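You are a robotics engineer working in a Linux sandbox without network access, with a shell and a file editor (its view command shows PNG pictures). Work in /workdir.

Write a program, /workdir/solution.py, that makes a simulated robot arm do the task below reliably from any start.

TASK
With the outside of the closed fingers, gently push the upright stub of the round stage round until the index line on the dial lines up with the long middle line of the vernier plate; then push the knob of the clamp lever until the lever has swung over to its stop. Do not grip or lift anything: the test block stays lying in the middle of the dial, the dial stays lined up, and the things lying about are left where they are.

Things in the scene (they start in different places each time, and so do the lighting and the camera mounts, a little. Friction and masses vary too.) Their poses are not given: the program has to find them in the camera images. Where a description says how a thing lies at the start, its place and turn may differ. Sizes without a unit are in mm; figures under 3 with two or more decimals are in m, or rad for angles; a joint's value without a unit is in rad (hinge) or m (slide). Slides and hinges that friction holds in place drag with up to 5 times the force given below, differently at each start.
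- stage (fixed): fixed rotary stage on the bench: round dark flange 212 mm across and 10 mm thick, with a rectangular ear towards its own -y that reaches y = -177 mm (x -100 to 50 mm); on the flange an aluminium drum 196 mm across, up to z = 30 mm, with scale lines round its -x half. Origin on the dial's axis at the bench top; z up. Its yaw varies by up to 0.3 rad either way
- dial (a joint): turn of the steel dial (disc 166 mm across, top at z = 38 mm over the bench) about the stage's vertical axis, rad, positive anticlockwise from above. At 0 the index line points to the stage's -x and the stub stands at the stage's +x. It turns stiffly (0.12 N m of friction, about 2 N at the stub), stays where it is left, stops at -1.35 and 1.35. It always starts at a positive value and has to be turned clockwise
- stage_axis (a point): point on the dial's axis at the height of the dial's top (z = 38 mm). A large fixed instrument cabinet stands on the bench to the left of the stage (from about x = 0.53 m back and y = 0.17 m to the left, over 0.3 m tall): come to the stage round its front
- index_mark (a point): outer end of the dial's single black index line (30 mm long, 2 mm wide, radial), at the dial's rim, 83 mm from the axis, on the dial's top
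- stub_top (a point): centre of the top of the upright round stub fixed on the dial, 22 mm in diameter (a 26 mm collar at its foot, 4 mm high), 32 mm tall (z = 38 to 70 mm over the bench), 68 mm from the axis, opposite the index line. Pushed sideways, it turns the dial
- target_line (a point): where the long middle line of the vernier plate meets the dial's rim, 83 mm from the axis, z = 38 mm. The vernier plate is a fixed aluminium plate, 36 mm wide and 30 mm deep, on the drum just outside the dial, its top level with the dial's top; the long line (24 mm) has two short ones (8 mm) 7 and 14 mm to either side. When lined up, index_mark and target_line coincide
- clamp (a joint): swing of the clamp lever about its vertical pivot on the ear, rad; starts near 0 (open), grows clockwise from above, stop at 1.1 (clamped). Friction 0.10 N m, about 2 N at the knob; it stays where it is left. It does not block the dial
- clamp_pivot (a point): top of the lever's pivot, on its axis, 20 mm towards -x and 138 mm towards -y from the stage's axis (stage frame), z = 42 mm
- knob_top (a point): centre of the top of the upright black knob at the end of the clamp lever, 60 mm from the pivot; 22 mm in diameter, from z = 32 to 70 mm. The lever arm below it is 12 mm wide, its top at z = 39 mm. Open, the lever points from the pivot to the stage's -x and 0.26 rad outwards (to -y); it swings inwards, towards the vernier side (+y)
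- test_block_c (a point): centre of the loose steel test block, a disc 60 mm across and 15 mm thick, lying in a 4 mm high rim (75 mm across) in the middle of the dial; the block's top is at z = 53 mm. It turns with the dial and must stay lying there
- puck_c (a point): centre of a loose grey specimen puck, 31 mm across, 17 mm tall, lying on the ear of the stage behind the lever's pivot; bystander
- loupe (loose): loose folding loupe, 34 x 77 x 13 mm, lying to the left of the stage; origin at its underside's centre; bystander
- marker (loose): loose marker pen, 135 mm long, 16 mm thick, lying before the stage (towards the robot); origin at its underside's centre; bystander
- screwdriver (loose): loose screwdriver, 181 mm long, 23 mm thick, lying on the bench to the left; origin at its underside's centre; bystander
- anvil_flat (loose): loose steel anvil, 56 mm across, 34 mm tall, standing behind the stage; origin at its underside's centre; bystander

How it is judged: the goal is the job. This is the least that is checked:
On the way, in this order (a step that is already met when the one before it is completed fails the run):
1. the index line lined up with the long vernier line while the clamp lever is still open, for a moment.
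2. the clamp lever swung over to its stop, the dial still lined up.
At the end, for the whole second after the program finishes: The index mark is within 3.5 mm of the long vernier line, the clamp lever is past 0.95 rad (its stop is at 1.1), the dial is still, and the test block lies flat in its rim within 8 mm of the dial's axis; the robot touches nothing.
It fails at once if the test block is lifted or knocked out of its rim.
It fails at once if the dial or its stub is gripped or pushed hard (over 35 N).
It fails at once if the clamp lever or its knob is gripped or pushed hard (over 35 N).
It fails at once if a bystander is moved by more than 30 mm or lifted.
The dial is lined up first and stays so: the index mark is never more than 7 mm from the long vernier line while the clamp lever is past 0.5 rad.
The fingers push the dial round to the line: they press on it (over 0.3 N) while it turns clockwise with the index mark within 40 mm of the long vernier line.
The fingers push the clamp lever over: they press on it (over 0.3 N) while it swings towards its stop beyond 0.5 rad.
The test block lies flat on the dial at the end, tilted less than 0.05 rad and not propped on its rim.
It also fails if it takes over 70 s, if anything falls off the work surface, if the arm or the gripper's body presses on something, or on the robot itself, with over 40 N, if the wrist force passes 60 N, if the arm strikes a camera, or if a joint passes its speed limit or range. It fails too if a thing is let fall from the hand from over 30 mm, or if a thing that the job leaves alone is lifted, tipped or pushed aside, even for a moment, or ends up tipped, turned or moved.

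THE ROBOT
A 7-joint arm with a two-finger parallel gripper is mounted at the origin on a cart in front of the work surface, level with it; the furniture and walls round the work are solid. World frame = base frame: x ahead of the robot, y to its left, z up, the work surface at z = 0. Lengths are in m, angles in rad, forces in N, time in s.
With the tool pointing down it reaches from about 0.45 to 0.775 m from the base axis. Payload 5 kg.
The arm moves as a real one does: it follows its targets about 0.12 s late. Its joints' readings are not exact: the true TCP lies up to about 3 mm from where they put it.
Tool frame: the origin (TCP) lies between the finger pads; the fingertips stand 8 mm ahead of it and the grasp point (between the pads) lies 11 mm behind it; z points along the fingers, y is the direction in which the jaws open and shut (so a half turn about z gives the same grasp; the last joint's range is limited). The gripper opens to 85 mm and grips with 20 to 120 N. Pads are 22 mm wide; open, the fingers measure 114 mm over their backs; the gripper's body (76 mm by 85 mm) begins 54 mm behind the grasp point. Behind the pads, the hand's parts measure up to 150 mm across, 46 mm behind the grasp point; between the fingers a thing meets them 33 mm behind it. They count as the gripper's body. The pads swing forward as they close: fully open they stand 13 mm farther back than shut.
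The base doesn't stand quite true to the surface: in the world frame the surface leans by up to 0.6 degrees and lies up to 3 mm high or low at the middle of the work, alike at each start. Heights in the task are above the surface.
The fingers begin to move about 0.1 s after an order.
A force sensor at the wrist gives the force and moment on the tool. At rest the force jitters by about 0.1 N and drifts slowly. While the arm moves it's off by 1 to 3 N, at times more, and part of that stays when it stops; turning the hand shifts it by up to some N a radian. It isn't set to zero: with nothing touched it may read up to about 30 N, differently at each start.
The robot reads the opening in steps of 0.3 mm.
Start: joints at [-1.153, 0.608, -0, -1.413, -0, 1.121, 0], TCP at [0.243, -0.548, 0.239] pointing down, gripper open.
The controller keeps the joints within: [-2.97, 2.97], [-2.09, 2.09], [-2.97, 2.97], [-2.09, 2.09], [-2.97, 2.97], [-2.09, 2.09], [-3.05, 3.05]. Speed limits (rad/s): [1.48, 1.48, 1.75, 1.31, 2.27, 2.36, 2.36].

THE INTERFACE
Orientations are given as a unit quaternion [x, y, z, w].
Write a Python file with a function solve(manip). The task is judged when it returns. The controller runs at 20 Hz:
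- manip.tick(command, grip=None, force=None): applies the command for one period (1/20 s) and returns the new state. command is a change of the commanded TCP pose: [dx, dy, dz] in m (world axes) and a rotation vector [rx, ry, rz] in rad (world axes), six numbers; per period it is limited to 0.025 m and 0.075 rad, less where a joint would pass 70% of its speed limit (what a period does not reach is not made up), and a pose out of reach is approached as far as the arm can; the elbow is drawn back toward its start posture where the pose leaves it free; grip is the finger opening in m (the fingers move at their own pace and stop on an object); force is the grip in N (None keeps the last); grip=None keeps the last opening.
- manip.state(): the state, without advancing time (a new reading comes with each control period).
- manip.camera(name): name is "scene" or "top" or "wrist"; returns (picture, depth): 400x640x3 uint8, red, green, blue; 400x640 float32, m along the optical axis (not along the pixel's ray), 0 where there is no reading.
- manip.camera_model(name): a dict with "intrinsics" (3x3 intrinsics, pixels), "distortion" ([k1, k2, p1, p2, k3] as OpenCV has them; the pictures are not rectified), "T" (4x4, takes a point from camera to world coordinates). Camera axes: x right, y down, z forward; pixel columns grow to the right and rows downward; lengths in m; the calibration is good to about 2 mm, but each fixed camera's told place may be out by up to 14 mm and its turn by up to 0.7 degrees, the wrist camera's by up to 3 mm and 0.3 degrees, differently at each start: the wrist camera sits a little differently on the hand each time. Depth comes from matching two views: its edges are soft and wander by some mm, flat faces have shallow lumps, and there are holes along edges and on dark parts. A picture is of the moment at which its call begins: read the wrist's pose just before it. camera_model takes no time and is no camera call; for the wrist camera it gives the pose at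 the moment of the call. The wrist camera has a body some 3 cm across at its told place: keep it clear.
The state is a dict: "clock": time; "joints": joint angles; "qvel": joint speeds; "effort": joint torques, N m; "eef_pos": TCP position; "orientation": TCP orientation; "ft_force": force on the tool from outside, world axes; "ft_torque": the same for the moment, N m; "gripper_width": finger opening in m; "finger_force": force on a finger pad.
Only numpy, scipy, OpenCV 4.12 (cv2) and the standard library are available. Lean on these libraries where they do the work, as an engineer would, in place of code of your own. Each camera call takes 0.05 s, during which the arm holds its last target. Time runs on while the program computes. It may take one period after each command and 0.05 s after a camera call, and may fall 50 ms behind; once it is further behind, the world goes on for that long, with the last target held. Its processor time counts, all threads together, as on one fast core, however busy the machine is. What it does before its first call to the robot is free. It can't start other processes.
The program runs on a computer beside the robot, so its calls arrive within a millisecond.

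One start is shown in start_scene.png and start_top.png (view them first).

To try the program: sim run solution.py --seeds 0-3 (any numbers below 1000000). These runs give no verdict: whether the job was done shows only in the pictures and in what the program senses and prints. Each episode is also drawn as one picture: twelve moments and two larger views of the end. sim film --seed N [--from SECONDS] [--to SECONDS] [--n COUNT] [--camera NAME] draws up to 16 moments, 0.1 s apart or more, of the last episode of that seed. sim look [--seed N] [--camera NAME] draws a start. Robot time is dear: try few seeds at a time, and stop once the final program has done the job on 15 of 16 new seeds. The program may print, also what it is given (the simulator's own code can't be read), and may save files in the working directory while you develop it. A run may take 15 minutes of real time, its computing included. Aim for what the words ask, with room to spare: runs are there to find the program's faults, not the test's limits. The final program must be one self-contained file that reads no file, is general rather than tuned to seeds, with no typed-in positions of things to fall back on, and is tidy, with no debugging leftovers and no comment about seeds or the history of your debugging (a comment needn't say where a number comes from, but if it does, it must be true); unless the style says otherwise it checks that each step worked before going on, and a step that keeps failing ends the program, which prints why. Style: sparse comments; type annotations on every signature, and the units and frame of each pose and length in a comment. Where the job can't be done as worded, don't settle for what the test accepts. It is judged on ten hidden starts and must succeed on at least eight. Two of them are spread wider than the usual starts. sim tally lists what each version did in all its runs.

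View /workdir/start_scene.png

View /workdir/start_top.png

```bash
cd /workdir; ls -la; sim --help; python3 -c "import cv2,scipy,numpy;print(cv2.__version__,scipy.__version__,numpy.__version__)"; nproc
```

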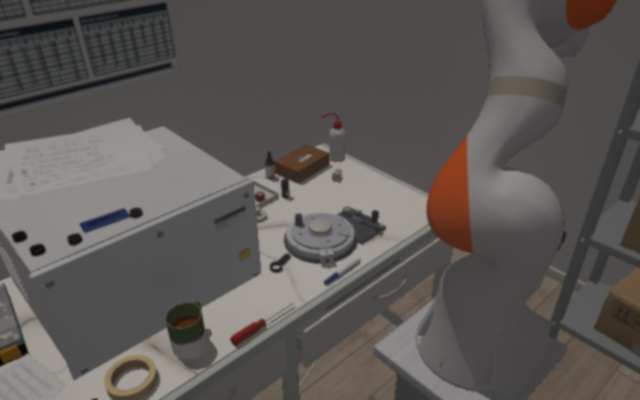

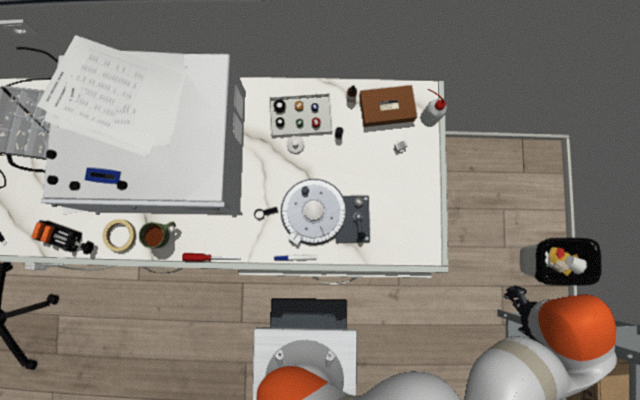

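```text
total 684
drwxr-xr-x  3 agent agent   4096 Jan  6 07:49 .
drwxr-xr-x 23 root  root    4096 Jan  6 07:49 ..
drwxr-xr-x  2 agent agent   4096 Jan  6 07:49 pics
-rw-r--r--  1 agent agent 250641 Jan  1  1970 start_scene.png
-rw-r--r--  1 agent agent 434096 Jan  1  1970 start_top.png
usage: sim [-h] {run,look,film,tally} ...

positional arguments:
  {run,look,film,tally}

options:
  -h, --help            show this help message and exit
4.12.0 1.16.1 2.3.5
4
```

```bash
cd /workdir; for c in run look film tally; do sim $c --help; done; ls pics; python3 -c "
import cv2
a=cv2.imread('start_top.png');cv2.imwrite('z.png',cv2.resize(a[150:280,240:400],None,fx=6,fy=6,interpolation=cv2.INTER_CUBIC))"
```

View /workdir/z.png

```text
usage: sim run [-h] [--seeds SEEDS] [--film] program

positional arguments:
  program

options:
  -h, --help     show this help message and exit
  --seeds SEEDS
  --film
usage: sim look [-h] [--seed SEED] [--camera CAMERA]

options:
  -h, --help       show this help message and exit
  --seed SEED
  --camera CAMERA
usage: sim film [-h] [--seed SEED] [--from START] [--to STOP] [--n N]
                [--camera CAMERA]

options:
  -h, --help       show this help message and exit
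  --seed SEED
  --from START
  --to STOP
  --n N
  --camera CAMERA
usage: sim tally [-h] [program]

positional arguments:
  program

options:
  -h, --help  show this help message and exit
```

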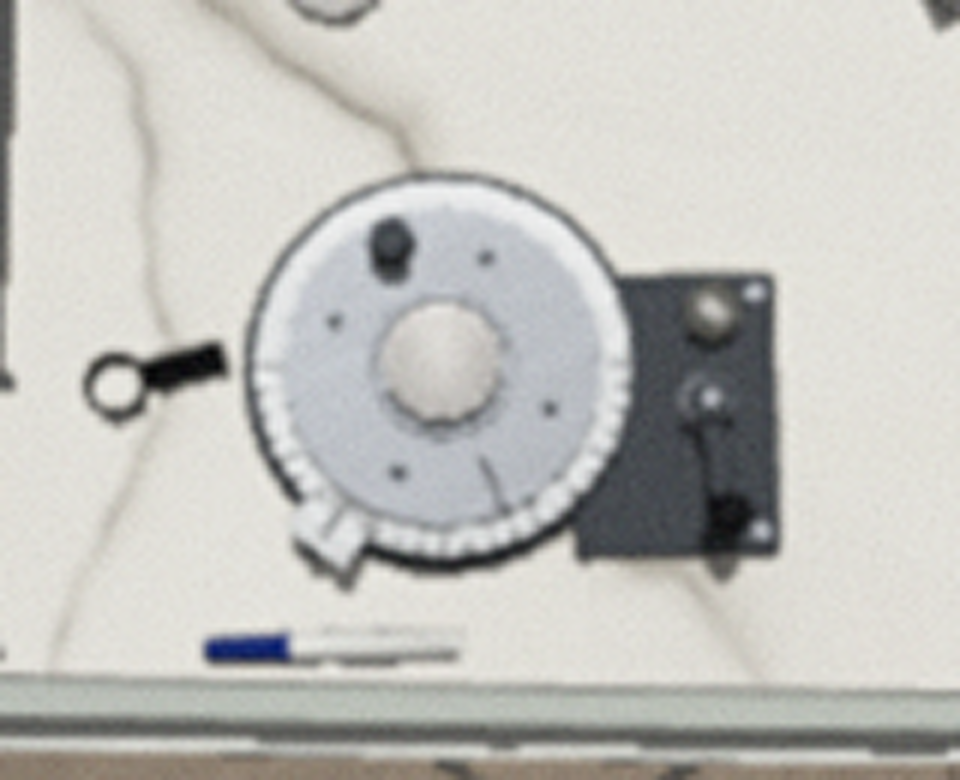

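```bash
cd /workdir; mkdir -p dev; cat > dev/p0.py <<'E'
import numpy as np, pickle
def solve(manip):
    s=manip.state(); print(s)
    d={'s':s}
    for n in ('scene','top','wrist'):
        m=manip.camera_model(n); print(n,m)
        d[n]=(m,)+tuple(manip.camera(n))
    pickle.dump(d,open('/workdir/dev/p0.pkl','wb'))
E
sim run dev/p0.py --seeds 0; for s in 1 2 3 4 5 6; do sim look --seed $s --camera top; done; ls pics
```

```text
seed 0: ran (1.45 s)
  peaks (forces smoothed over 0.04 s; joint_speed as a share of its limit): {'wrist_N': 0.03, 'joint_speed': 0.0}
  printed:
    {'clock': 0.0, 'joints': array([-1.15301045e+00,  6.07794365e-01,  1.98747953e-05, -1.41319558e+00,
           -1.24663974e-07,  1.12057207e+00,  1.95441394e-05]), 'qvel': array([-5.86159654e-04, -3.52261295e-04, -5.36358837e-04, -3.72159406e-04,
            4.58233848e-04,  9.24926568e-04,  7.42646492e-05]), 'effort': array([-2.82063214e-01, -5.83620413e+01, -6.18644378e-01,  2.38054662e+01,
           -6.67745288e-01,  1.55305922e-02,  6.55099129e-02]), 'eef_pos': array([ 0.24345223, -0.54838786,  0.23932607]), 'orientation': array([ 8.38371893e-01, -5.45098678e-01,  1.59068235e-05,  3.64012421e-06]), 'ft_force': array([  5.77491785,  11.28992966, -18.92278609]), 'ft_torque': array([ 0.36117188, -0.01949398,  0.09720454]), 'finger_force': 0.0, 'gripper_width': 0.08544900000000001}
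    scene {'intrinsics': array([[518.15577308,   0.        , 322.83549989],
           [  0.        , 518.15577308, 207.76054228],
           [  0.        ,   0.        ,   1.        ]]), 'distortion': array([0.02697405, 0.        , 0.        , 0.        , 0.        ]), 'T': array([[-0.70627279, -0.38799354,  0.59214843, -0.36020066],
           [-0.70749894,  0.41635302, -0.57104765,  0.78569574],
           [-0.02497999, -0.8222598 , -0.56856383,  0.90747728],
           [ 0.        ,  0.        ,  0.        ,  1.        ]])}
    top {'intrinsics': array([[437.80930081,   0.        , 318.00391424],
           [  0.        , 437.80930081, 195.08916634],
           [  0.        ,   0.        ,   1.        ]]), 'distortion': array([-0.09135788,  0.        ,  0.        ,  0.        ,  0.        ]), 'T': array([[-0.00304914, -0.99313697,  0.11691731,  0.40882366],
           [-0.99998171,  0.00241752, -0.00554375, -0.01974851],
           [ 0.00522306, -0.11693208, -0.99312618,  1.38127429],
           [ 0.        ,  0.        ,  0.        ,  1.        ]])}
    wrist {'intrinsics': array([[407.72201866,   0.        , 322.56040059],
           [  0.        , 407.72201866, 193.86160094],
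           [  0.        ,   0.        ,   1.        ]]), 'distortion': array([-0.01478024,  0.        ,  0.        ,  0.        ,  0.        ]), 'T': array([[-9.13880812e-01, -3.86672896e-01, -1.23717147e-01,
             2.95322155e-01],
           [-4.05982587e-01,  8.70411886e-01,  2.78498272e-01,
            -6.10198382e-01],
           [-2.85836961e-06,  3.04741234e-01, -9.52435184e-01,
             3.75252760e-01],
           [ 0.00000000e+00,  0.00000000e+00,  0.00000000e+00,
             1.00000000e+00]])}
1 run
picture: /workdir/pics/look_1.png
picture: /workdir/pics/look_2.png
picture: /workdir/pics/look_3.png
picture: /workdir/pics/look_4.png
picture: /workdir/pics/look_5.png
picture: /workdir/pics/look_6.png
look_1.png
look_2.png
look_3.png
look_4.png
look_5.png
look_6.png
```

```bash
cd /workdir; python3 -c "
import cv2,numpy as np,pickle
a=[cv2.imread(f'pics/look_{i}.png') for i in range(1,7)];print(a[0].shape)
cv2.imwrite('z.png',np.vstack([np.hstack(a[i:i+2]) for i in (0,2,4)]))
d=pickle.load(open('dev/p0.pkl','rb'))
m,rgb,dep=d['top']
v,u=np.mgrid[:400,:640]
n=cv2.undistortPoints(np.dstack([u,v]).reshape(-1,1,2).astype(float),m['intrinsics'],m['distortion']).reshape(400,640,2)
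P=np.dstack([n*dep[...,None],dep])@m['T'][:3,:3].T+m['T'][:3,3]
z=cv2.applyColorMap(np.clip((P[...,2]+.02)/.1*255,0,255).astype('u1'),cv2.COLORMAP_JET); z[dep==0]=0
cv2.imwrite('z2.png',np.vstack([np.hstack([z,rgb[...,::-1]]),np.hstack([d['wrist'][1][...,::-1],d['scene'][1][...,::-1]])]))
print(P[210,313],P[205,230],P[205,245])
"
```

View /workdir/z.png

View /workdir/z2.png

```text
(400, 640, 3)
[ 0.51899797 -0.01183686  0.05960715] [0.51850236 0.20693808 0.22999607] [0.5401583  0.20405187 0.00178283]
```

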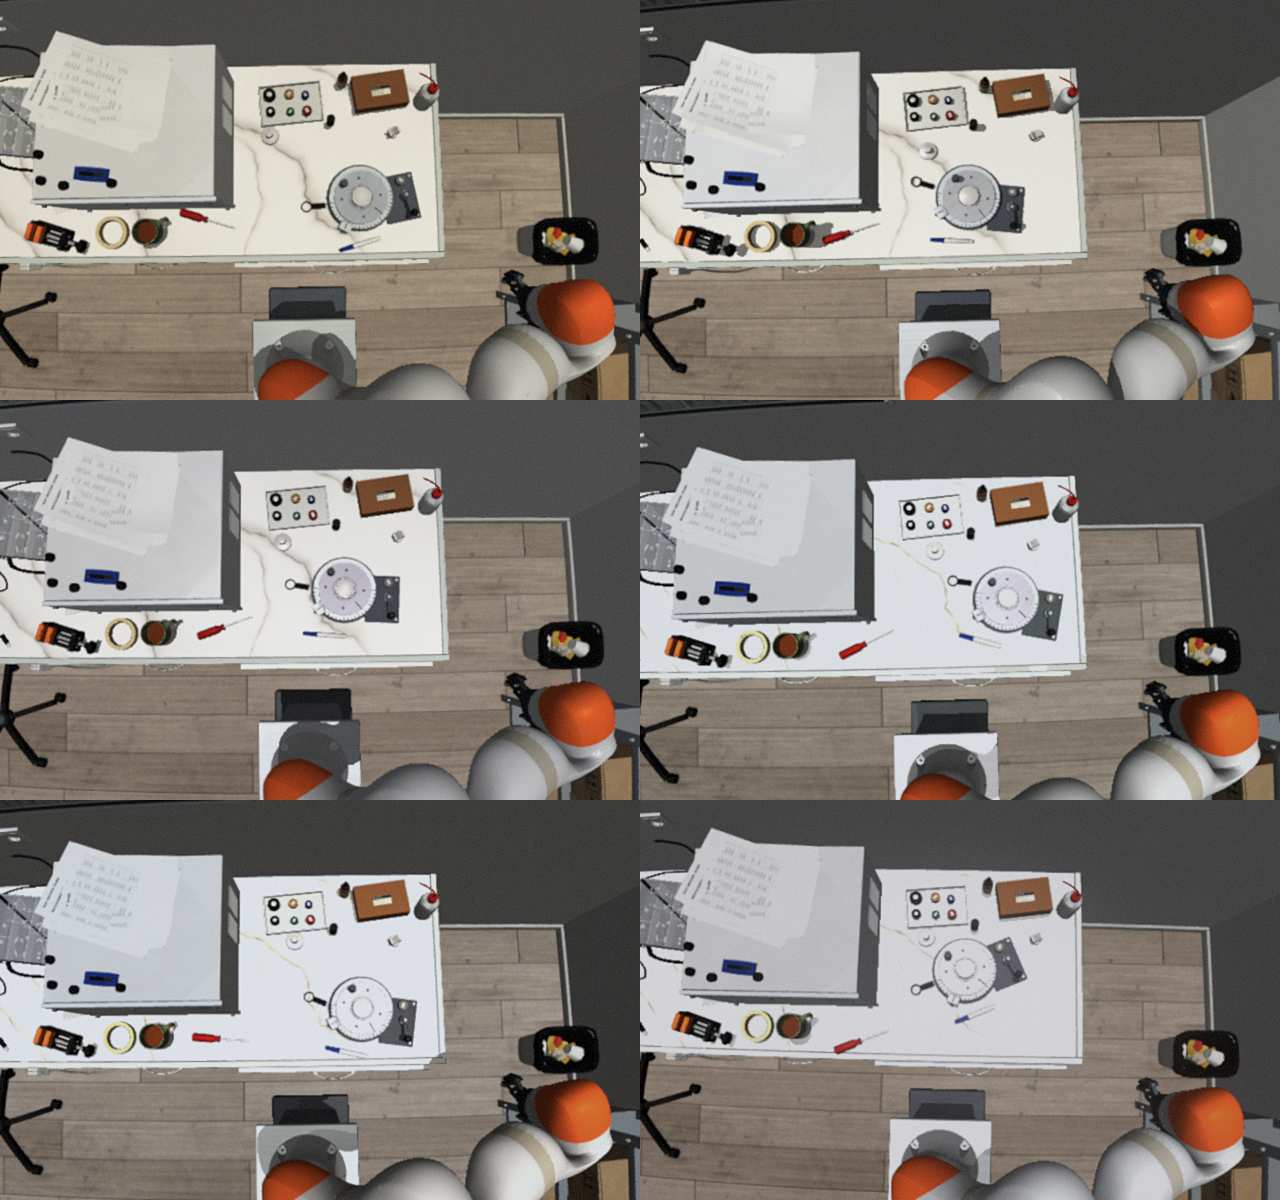

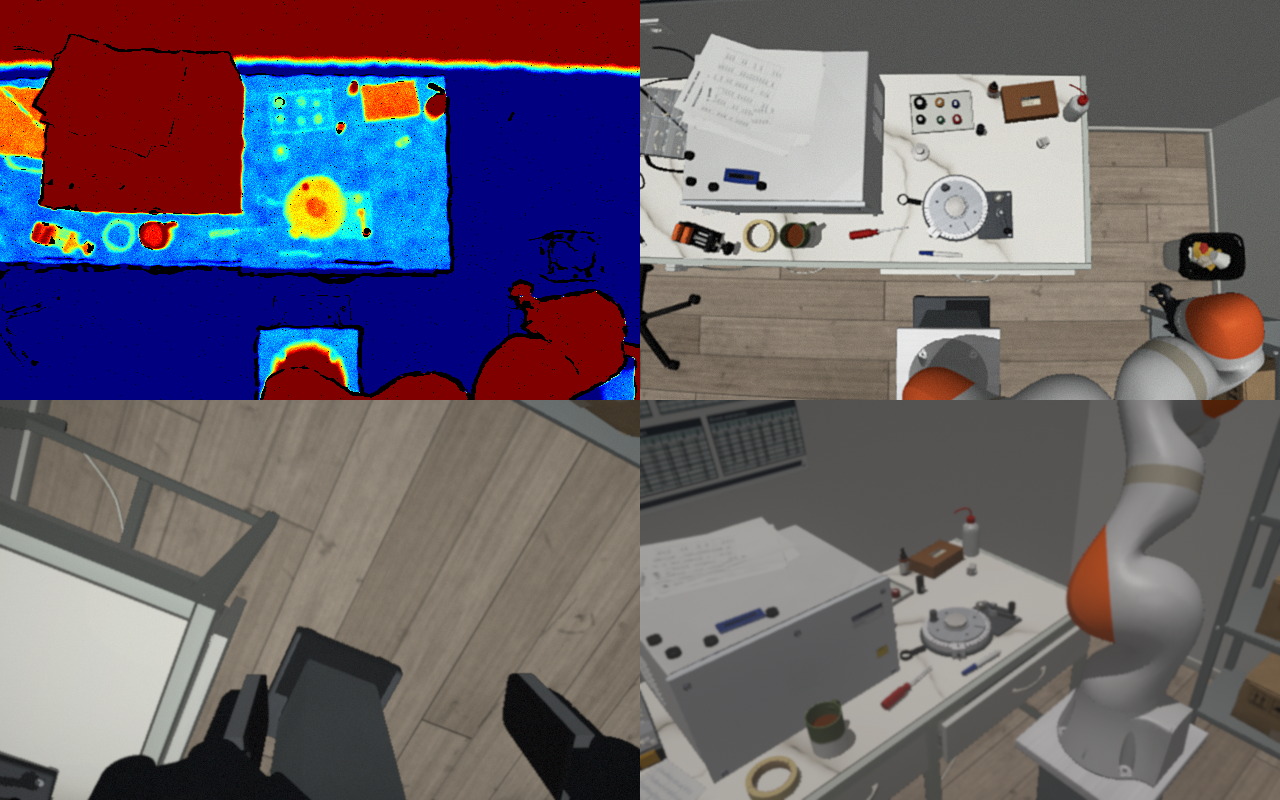

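```bash
cd /workdir; cat > dev/p1.py <<'E'
import numpy as np, pickle, cv2, time
from scipy.spatial.transform import Rotation as Rot
def cloud(m,dep):
    v,u=np.mgrid[:400,:640]
    n=cv2.undistortPoints(np.dstack([u,v]).reshape(-1,1,2).astype(np.float32),m['intrinsics'],m['distortion']).reshape(400,640,2)
    P=np.dstack([n*dep[...,None],dep])@m['T'][:3,:3].T+m['T'][:3,3]
    return P[dep>0]
def find(P):
    c=.005;o=np.array([.25,-.5]);N=(150,200)
    ij=np.floor((P[:,:2]-o)/c).astype(int);ok=(ij>=0).all(1)&(ij<N).all(1)
    k=ij[ok,0]*N[1]+ij[ok,1]
    cnt=np.bincount(k,minlength=N[0]*N[1]);H=(np.bincount(k,np.clip(P[ok,2],-.02,.09),N[0]*N[1])/np.maximum(cnt,1)).reshape(N).astype('f4')
    r=np.hypot(*np.mgrid[-24:25,-24:25])*c
    T=np.interp(r,[.028,.034,.08,.095,.108],[.053,.038,.038,.03,0]).astype('f4')
    S=cv2.matchTemplate(H,T,cv2.TM_CCOEFF_NORMED)
    i=np.unravel_index(S.argmax(),S.shape)
    return o+(np.array(i)+24.5)*c,S.max()
def down(y): return Rot.from_euler('z',y)*Rot.from_euler('x',np.pi)
def move(manip,p,R,v=.25,w=.8):
    for k in range(2):
        s=manip.state();d=p-s['eef_pos'];r=(R*Rot.from_quat(s['orientation']).inv()).as_rotvec()
        n=int(max(np.linalg.norm(d)/v,np.linalg.norm(r)/w,.1)*1.5*20)+1
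        t=np.linspace(0,1,n+1);f=np.diff(3*t*t-2*t**3)
        for a in f: manip.tick(np.r_[d,r]*a,grip=0.,force=40)
        for _ in range(7): s=manip.tick(np.zeros(6))
        print(k,round(s['clock'],2),(s['eef_pos']-p).round(4),s['joints'].round(2),s['ft_force'].round(1))
def solve(manip):
    m=manip.camera_model('top');rgb,dep=manip.camera('top')
    c,sc=find(cloud(m,dep));print(c,sc)
    out={'top':(m,rgb,dep),'c':c,'v':[]}
    for off,z,y in [((-.02,-.05),.25,0),((-.04,-.04),.18,0),((-.08,-.01),.13,0),((-.07,-.14),.14,0)]:
        move(manip,np.r_[c+off,z],down(y))
        m=manip.camera_model('wrist');rgb,dep=manip.camera('wrist');out['v'].append((m,rgb,dep,manip.state()))
    pickle.dump(out,open('/workdir/dev/v_%d.pkl'%int(c[0]*1000+.5),'wb'))
E
sim run dev/p1.py --seeds 4-6; ls dev;python3 -c "
import cv2,numpy as np,pickle,glob
rows=[]
for f in sorted(glob.glob('dev/v_*.pkl')):
    d=pickle.load(open(f,'rb')); rows.append(np.vstack([v[1][...,::-1] for v in d['v']]))
cv2.imwrite('z.png',np.hstack(rows))"
```

View /workdir/z.png

```text
seed 4: ran (9.4 s)
  peaks (forces smoothed over 0.04 s; joint_speed as a share of its limit): {'wrist_N': 2.37, 'joint_speed': 0.42}
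  printed:
    [ 0.5475 -0.1925] 0.9401884
    0 2.95 [-0.  0. -0.] [-0.57  0.56  0.2  -1.47 -0.12  1.12 -0.34] [-12.5  -1.1  -4. ]
    1 3.5 [ 0. -0. -0.] [-0.54  0.56  0.17 -1.47 -0.1   1.12 -0.36] [-12.4  -1.2  -4. ]
    0 4.35 [-0. -0.  0.] [-0.51  0.6   0.12 -1.61 -0.08  0.94 -0.37] [-12.4  -1.3  -4. ]
    1 4.9 [-0. -0. -0.] [-0.5   0.6   0.1  -1.61 -0.07  0.94 -0.38] [-12.3  -1.4  -3.9]
    0 5.75 [ 0. -0.  0.] [-0.46  0.59  0.07 -1.79 -0.06  0.77 -0.36] [-12.3  -1.2  -4. ]
    1 6.3 [-0.  0. -0.] [-0.45  0.59  0.06 -1.79 -0.05  0.77 -0.37] [-12.4  -1.2  -4. ]
    0 7.5 [0. 0. 0.] [-0.63  0.7   0.03 -1.55 -0.03  0.89 -0.59] [-12.4  -1.1  -4. ]
    1 8.05 [-0. -0. -0.] [-0.63  0.7   0.03 -1.55 -0.02  0.89 -0.59] [-12.3  -1.1  -4.1]
seed 5: ran (9.3 s)
  peaks (forces smoothed over 0.04 s; joint_speed as a share of its limit): {'wrist_N': 2.35, 'joint_speed': 0.4}
  printed:
    [ 0.5075 -0.1775] 0.9392489
    0 2.85 [-0. -0.  0.] [-0.6   0.47  0.22 -1.61 -0.11  1.07 -0.35] [  2.3 -14.   -2.5]
    1 3.4 [0. 0. 0.] [-0.57  0.47  0.18 -1.61 -0.09  1.07 -0.36] [  2.3 -14.   -2.6]
    0 4.25 [ 0. -0.  0.] [-0.53  0.52  0.13 -1.74 -0.08  0.88 -0.37] [  2.4 -13.7  -2.5]
    1 4.8 [-0.  0. -0.] [-0.52  0.52  0.11 -1.74 -0.07  0.88 -0.38] [  2.4 -13.8  -2.6]
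    0 5.65 [ 0. -0.  0.] [-0.48  0.52  0.08 -1.92 -0.06  0.71 -0.36] [  2.4 -13.9  -2.9]
    1 6.2 [-0.  0. -0.] [-0.47  0.52  0.07 -1.92 -0.05  0.71 -0.37] [  2.5 -14.   -2.7]
    0 7.4 [0. 0. 0.] [-0.66  0.62  0.04 -1.69 -0.03  0.83 -0.6 ] [  2.4 -13.9  -2.6]
    1 7.95 [-0. -0. -0.] [-0.65  0.62  0.03 -1.69 -0.03  0.83 -0.61] [  2.3 -13.7  -2.7]
seed 6: ran (10.2 s)
  peaks (forces smoothed over 0.04 s; joint_speed as a share of its limit): {'wrist_N': 2.37, 'joint_speed': 0.41}
  printed:
    [ 0.6225 -0.0725] 0.91568226
    0 3.75 [-0. -0.  0.] [-0.32  0.64  0.19 -1.35 -0.12  1.17 -0.12] [-6.8 14.7  1.7]
    1 4.3 [ 0.  0. -0.] [-0.3   0.63  0.15 -1.35 -0.1   1.17 -0.14] [-6.9 14.8  1.7]
    0 5.15 [ 0. -0.  0.] [-0.26  0.67  0.11 -1.49 -0.08  0.99 -0.13] [-6.9 14.9  1.7]
    1 5.7 [-0.      0.     -0.0001] [-0.25  0.67  0.09 -1.49 -0.07  0.99 -0.14] [-7.  14.9  1.9]
    0 6.55 [0. 0. 0.] [-0.2   0.65  0.07 -1.66 -0.05  0.82 -0.11] [-7.  14.7  1.8]
    1 7.1 [-0.  0. -0.] [-0.19  0.65  0.05 -1.66 -0.04  0.82 -0.12] [-6.9 14.8  1.7]
    0 8.3 [ 0.  0. -0.] [-0.39  0.72  0.03 -1.51 -0.02  0.91 -0.35] [-6.9 14.8  1.7]
    1 8.85 [-0. -0. -0.] [-0.38  0.72  0.02 -1.51 -0.02  0.91 -0.35] [-6.9 15.   1.8]
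seed 4 drawn, picture: /workdir/pics/film_4_4.png
seed 5 drawn, picture: /workdir/pics/film_4_5.png
seed 6 drawn, picture: /workdir/pics/film_4_6.png
3 run
p0.pkl
p0.py
p1.py
v_508.pkl
v_548.pkl
v_623.pkl
```

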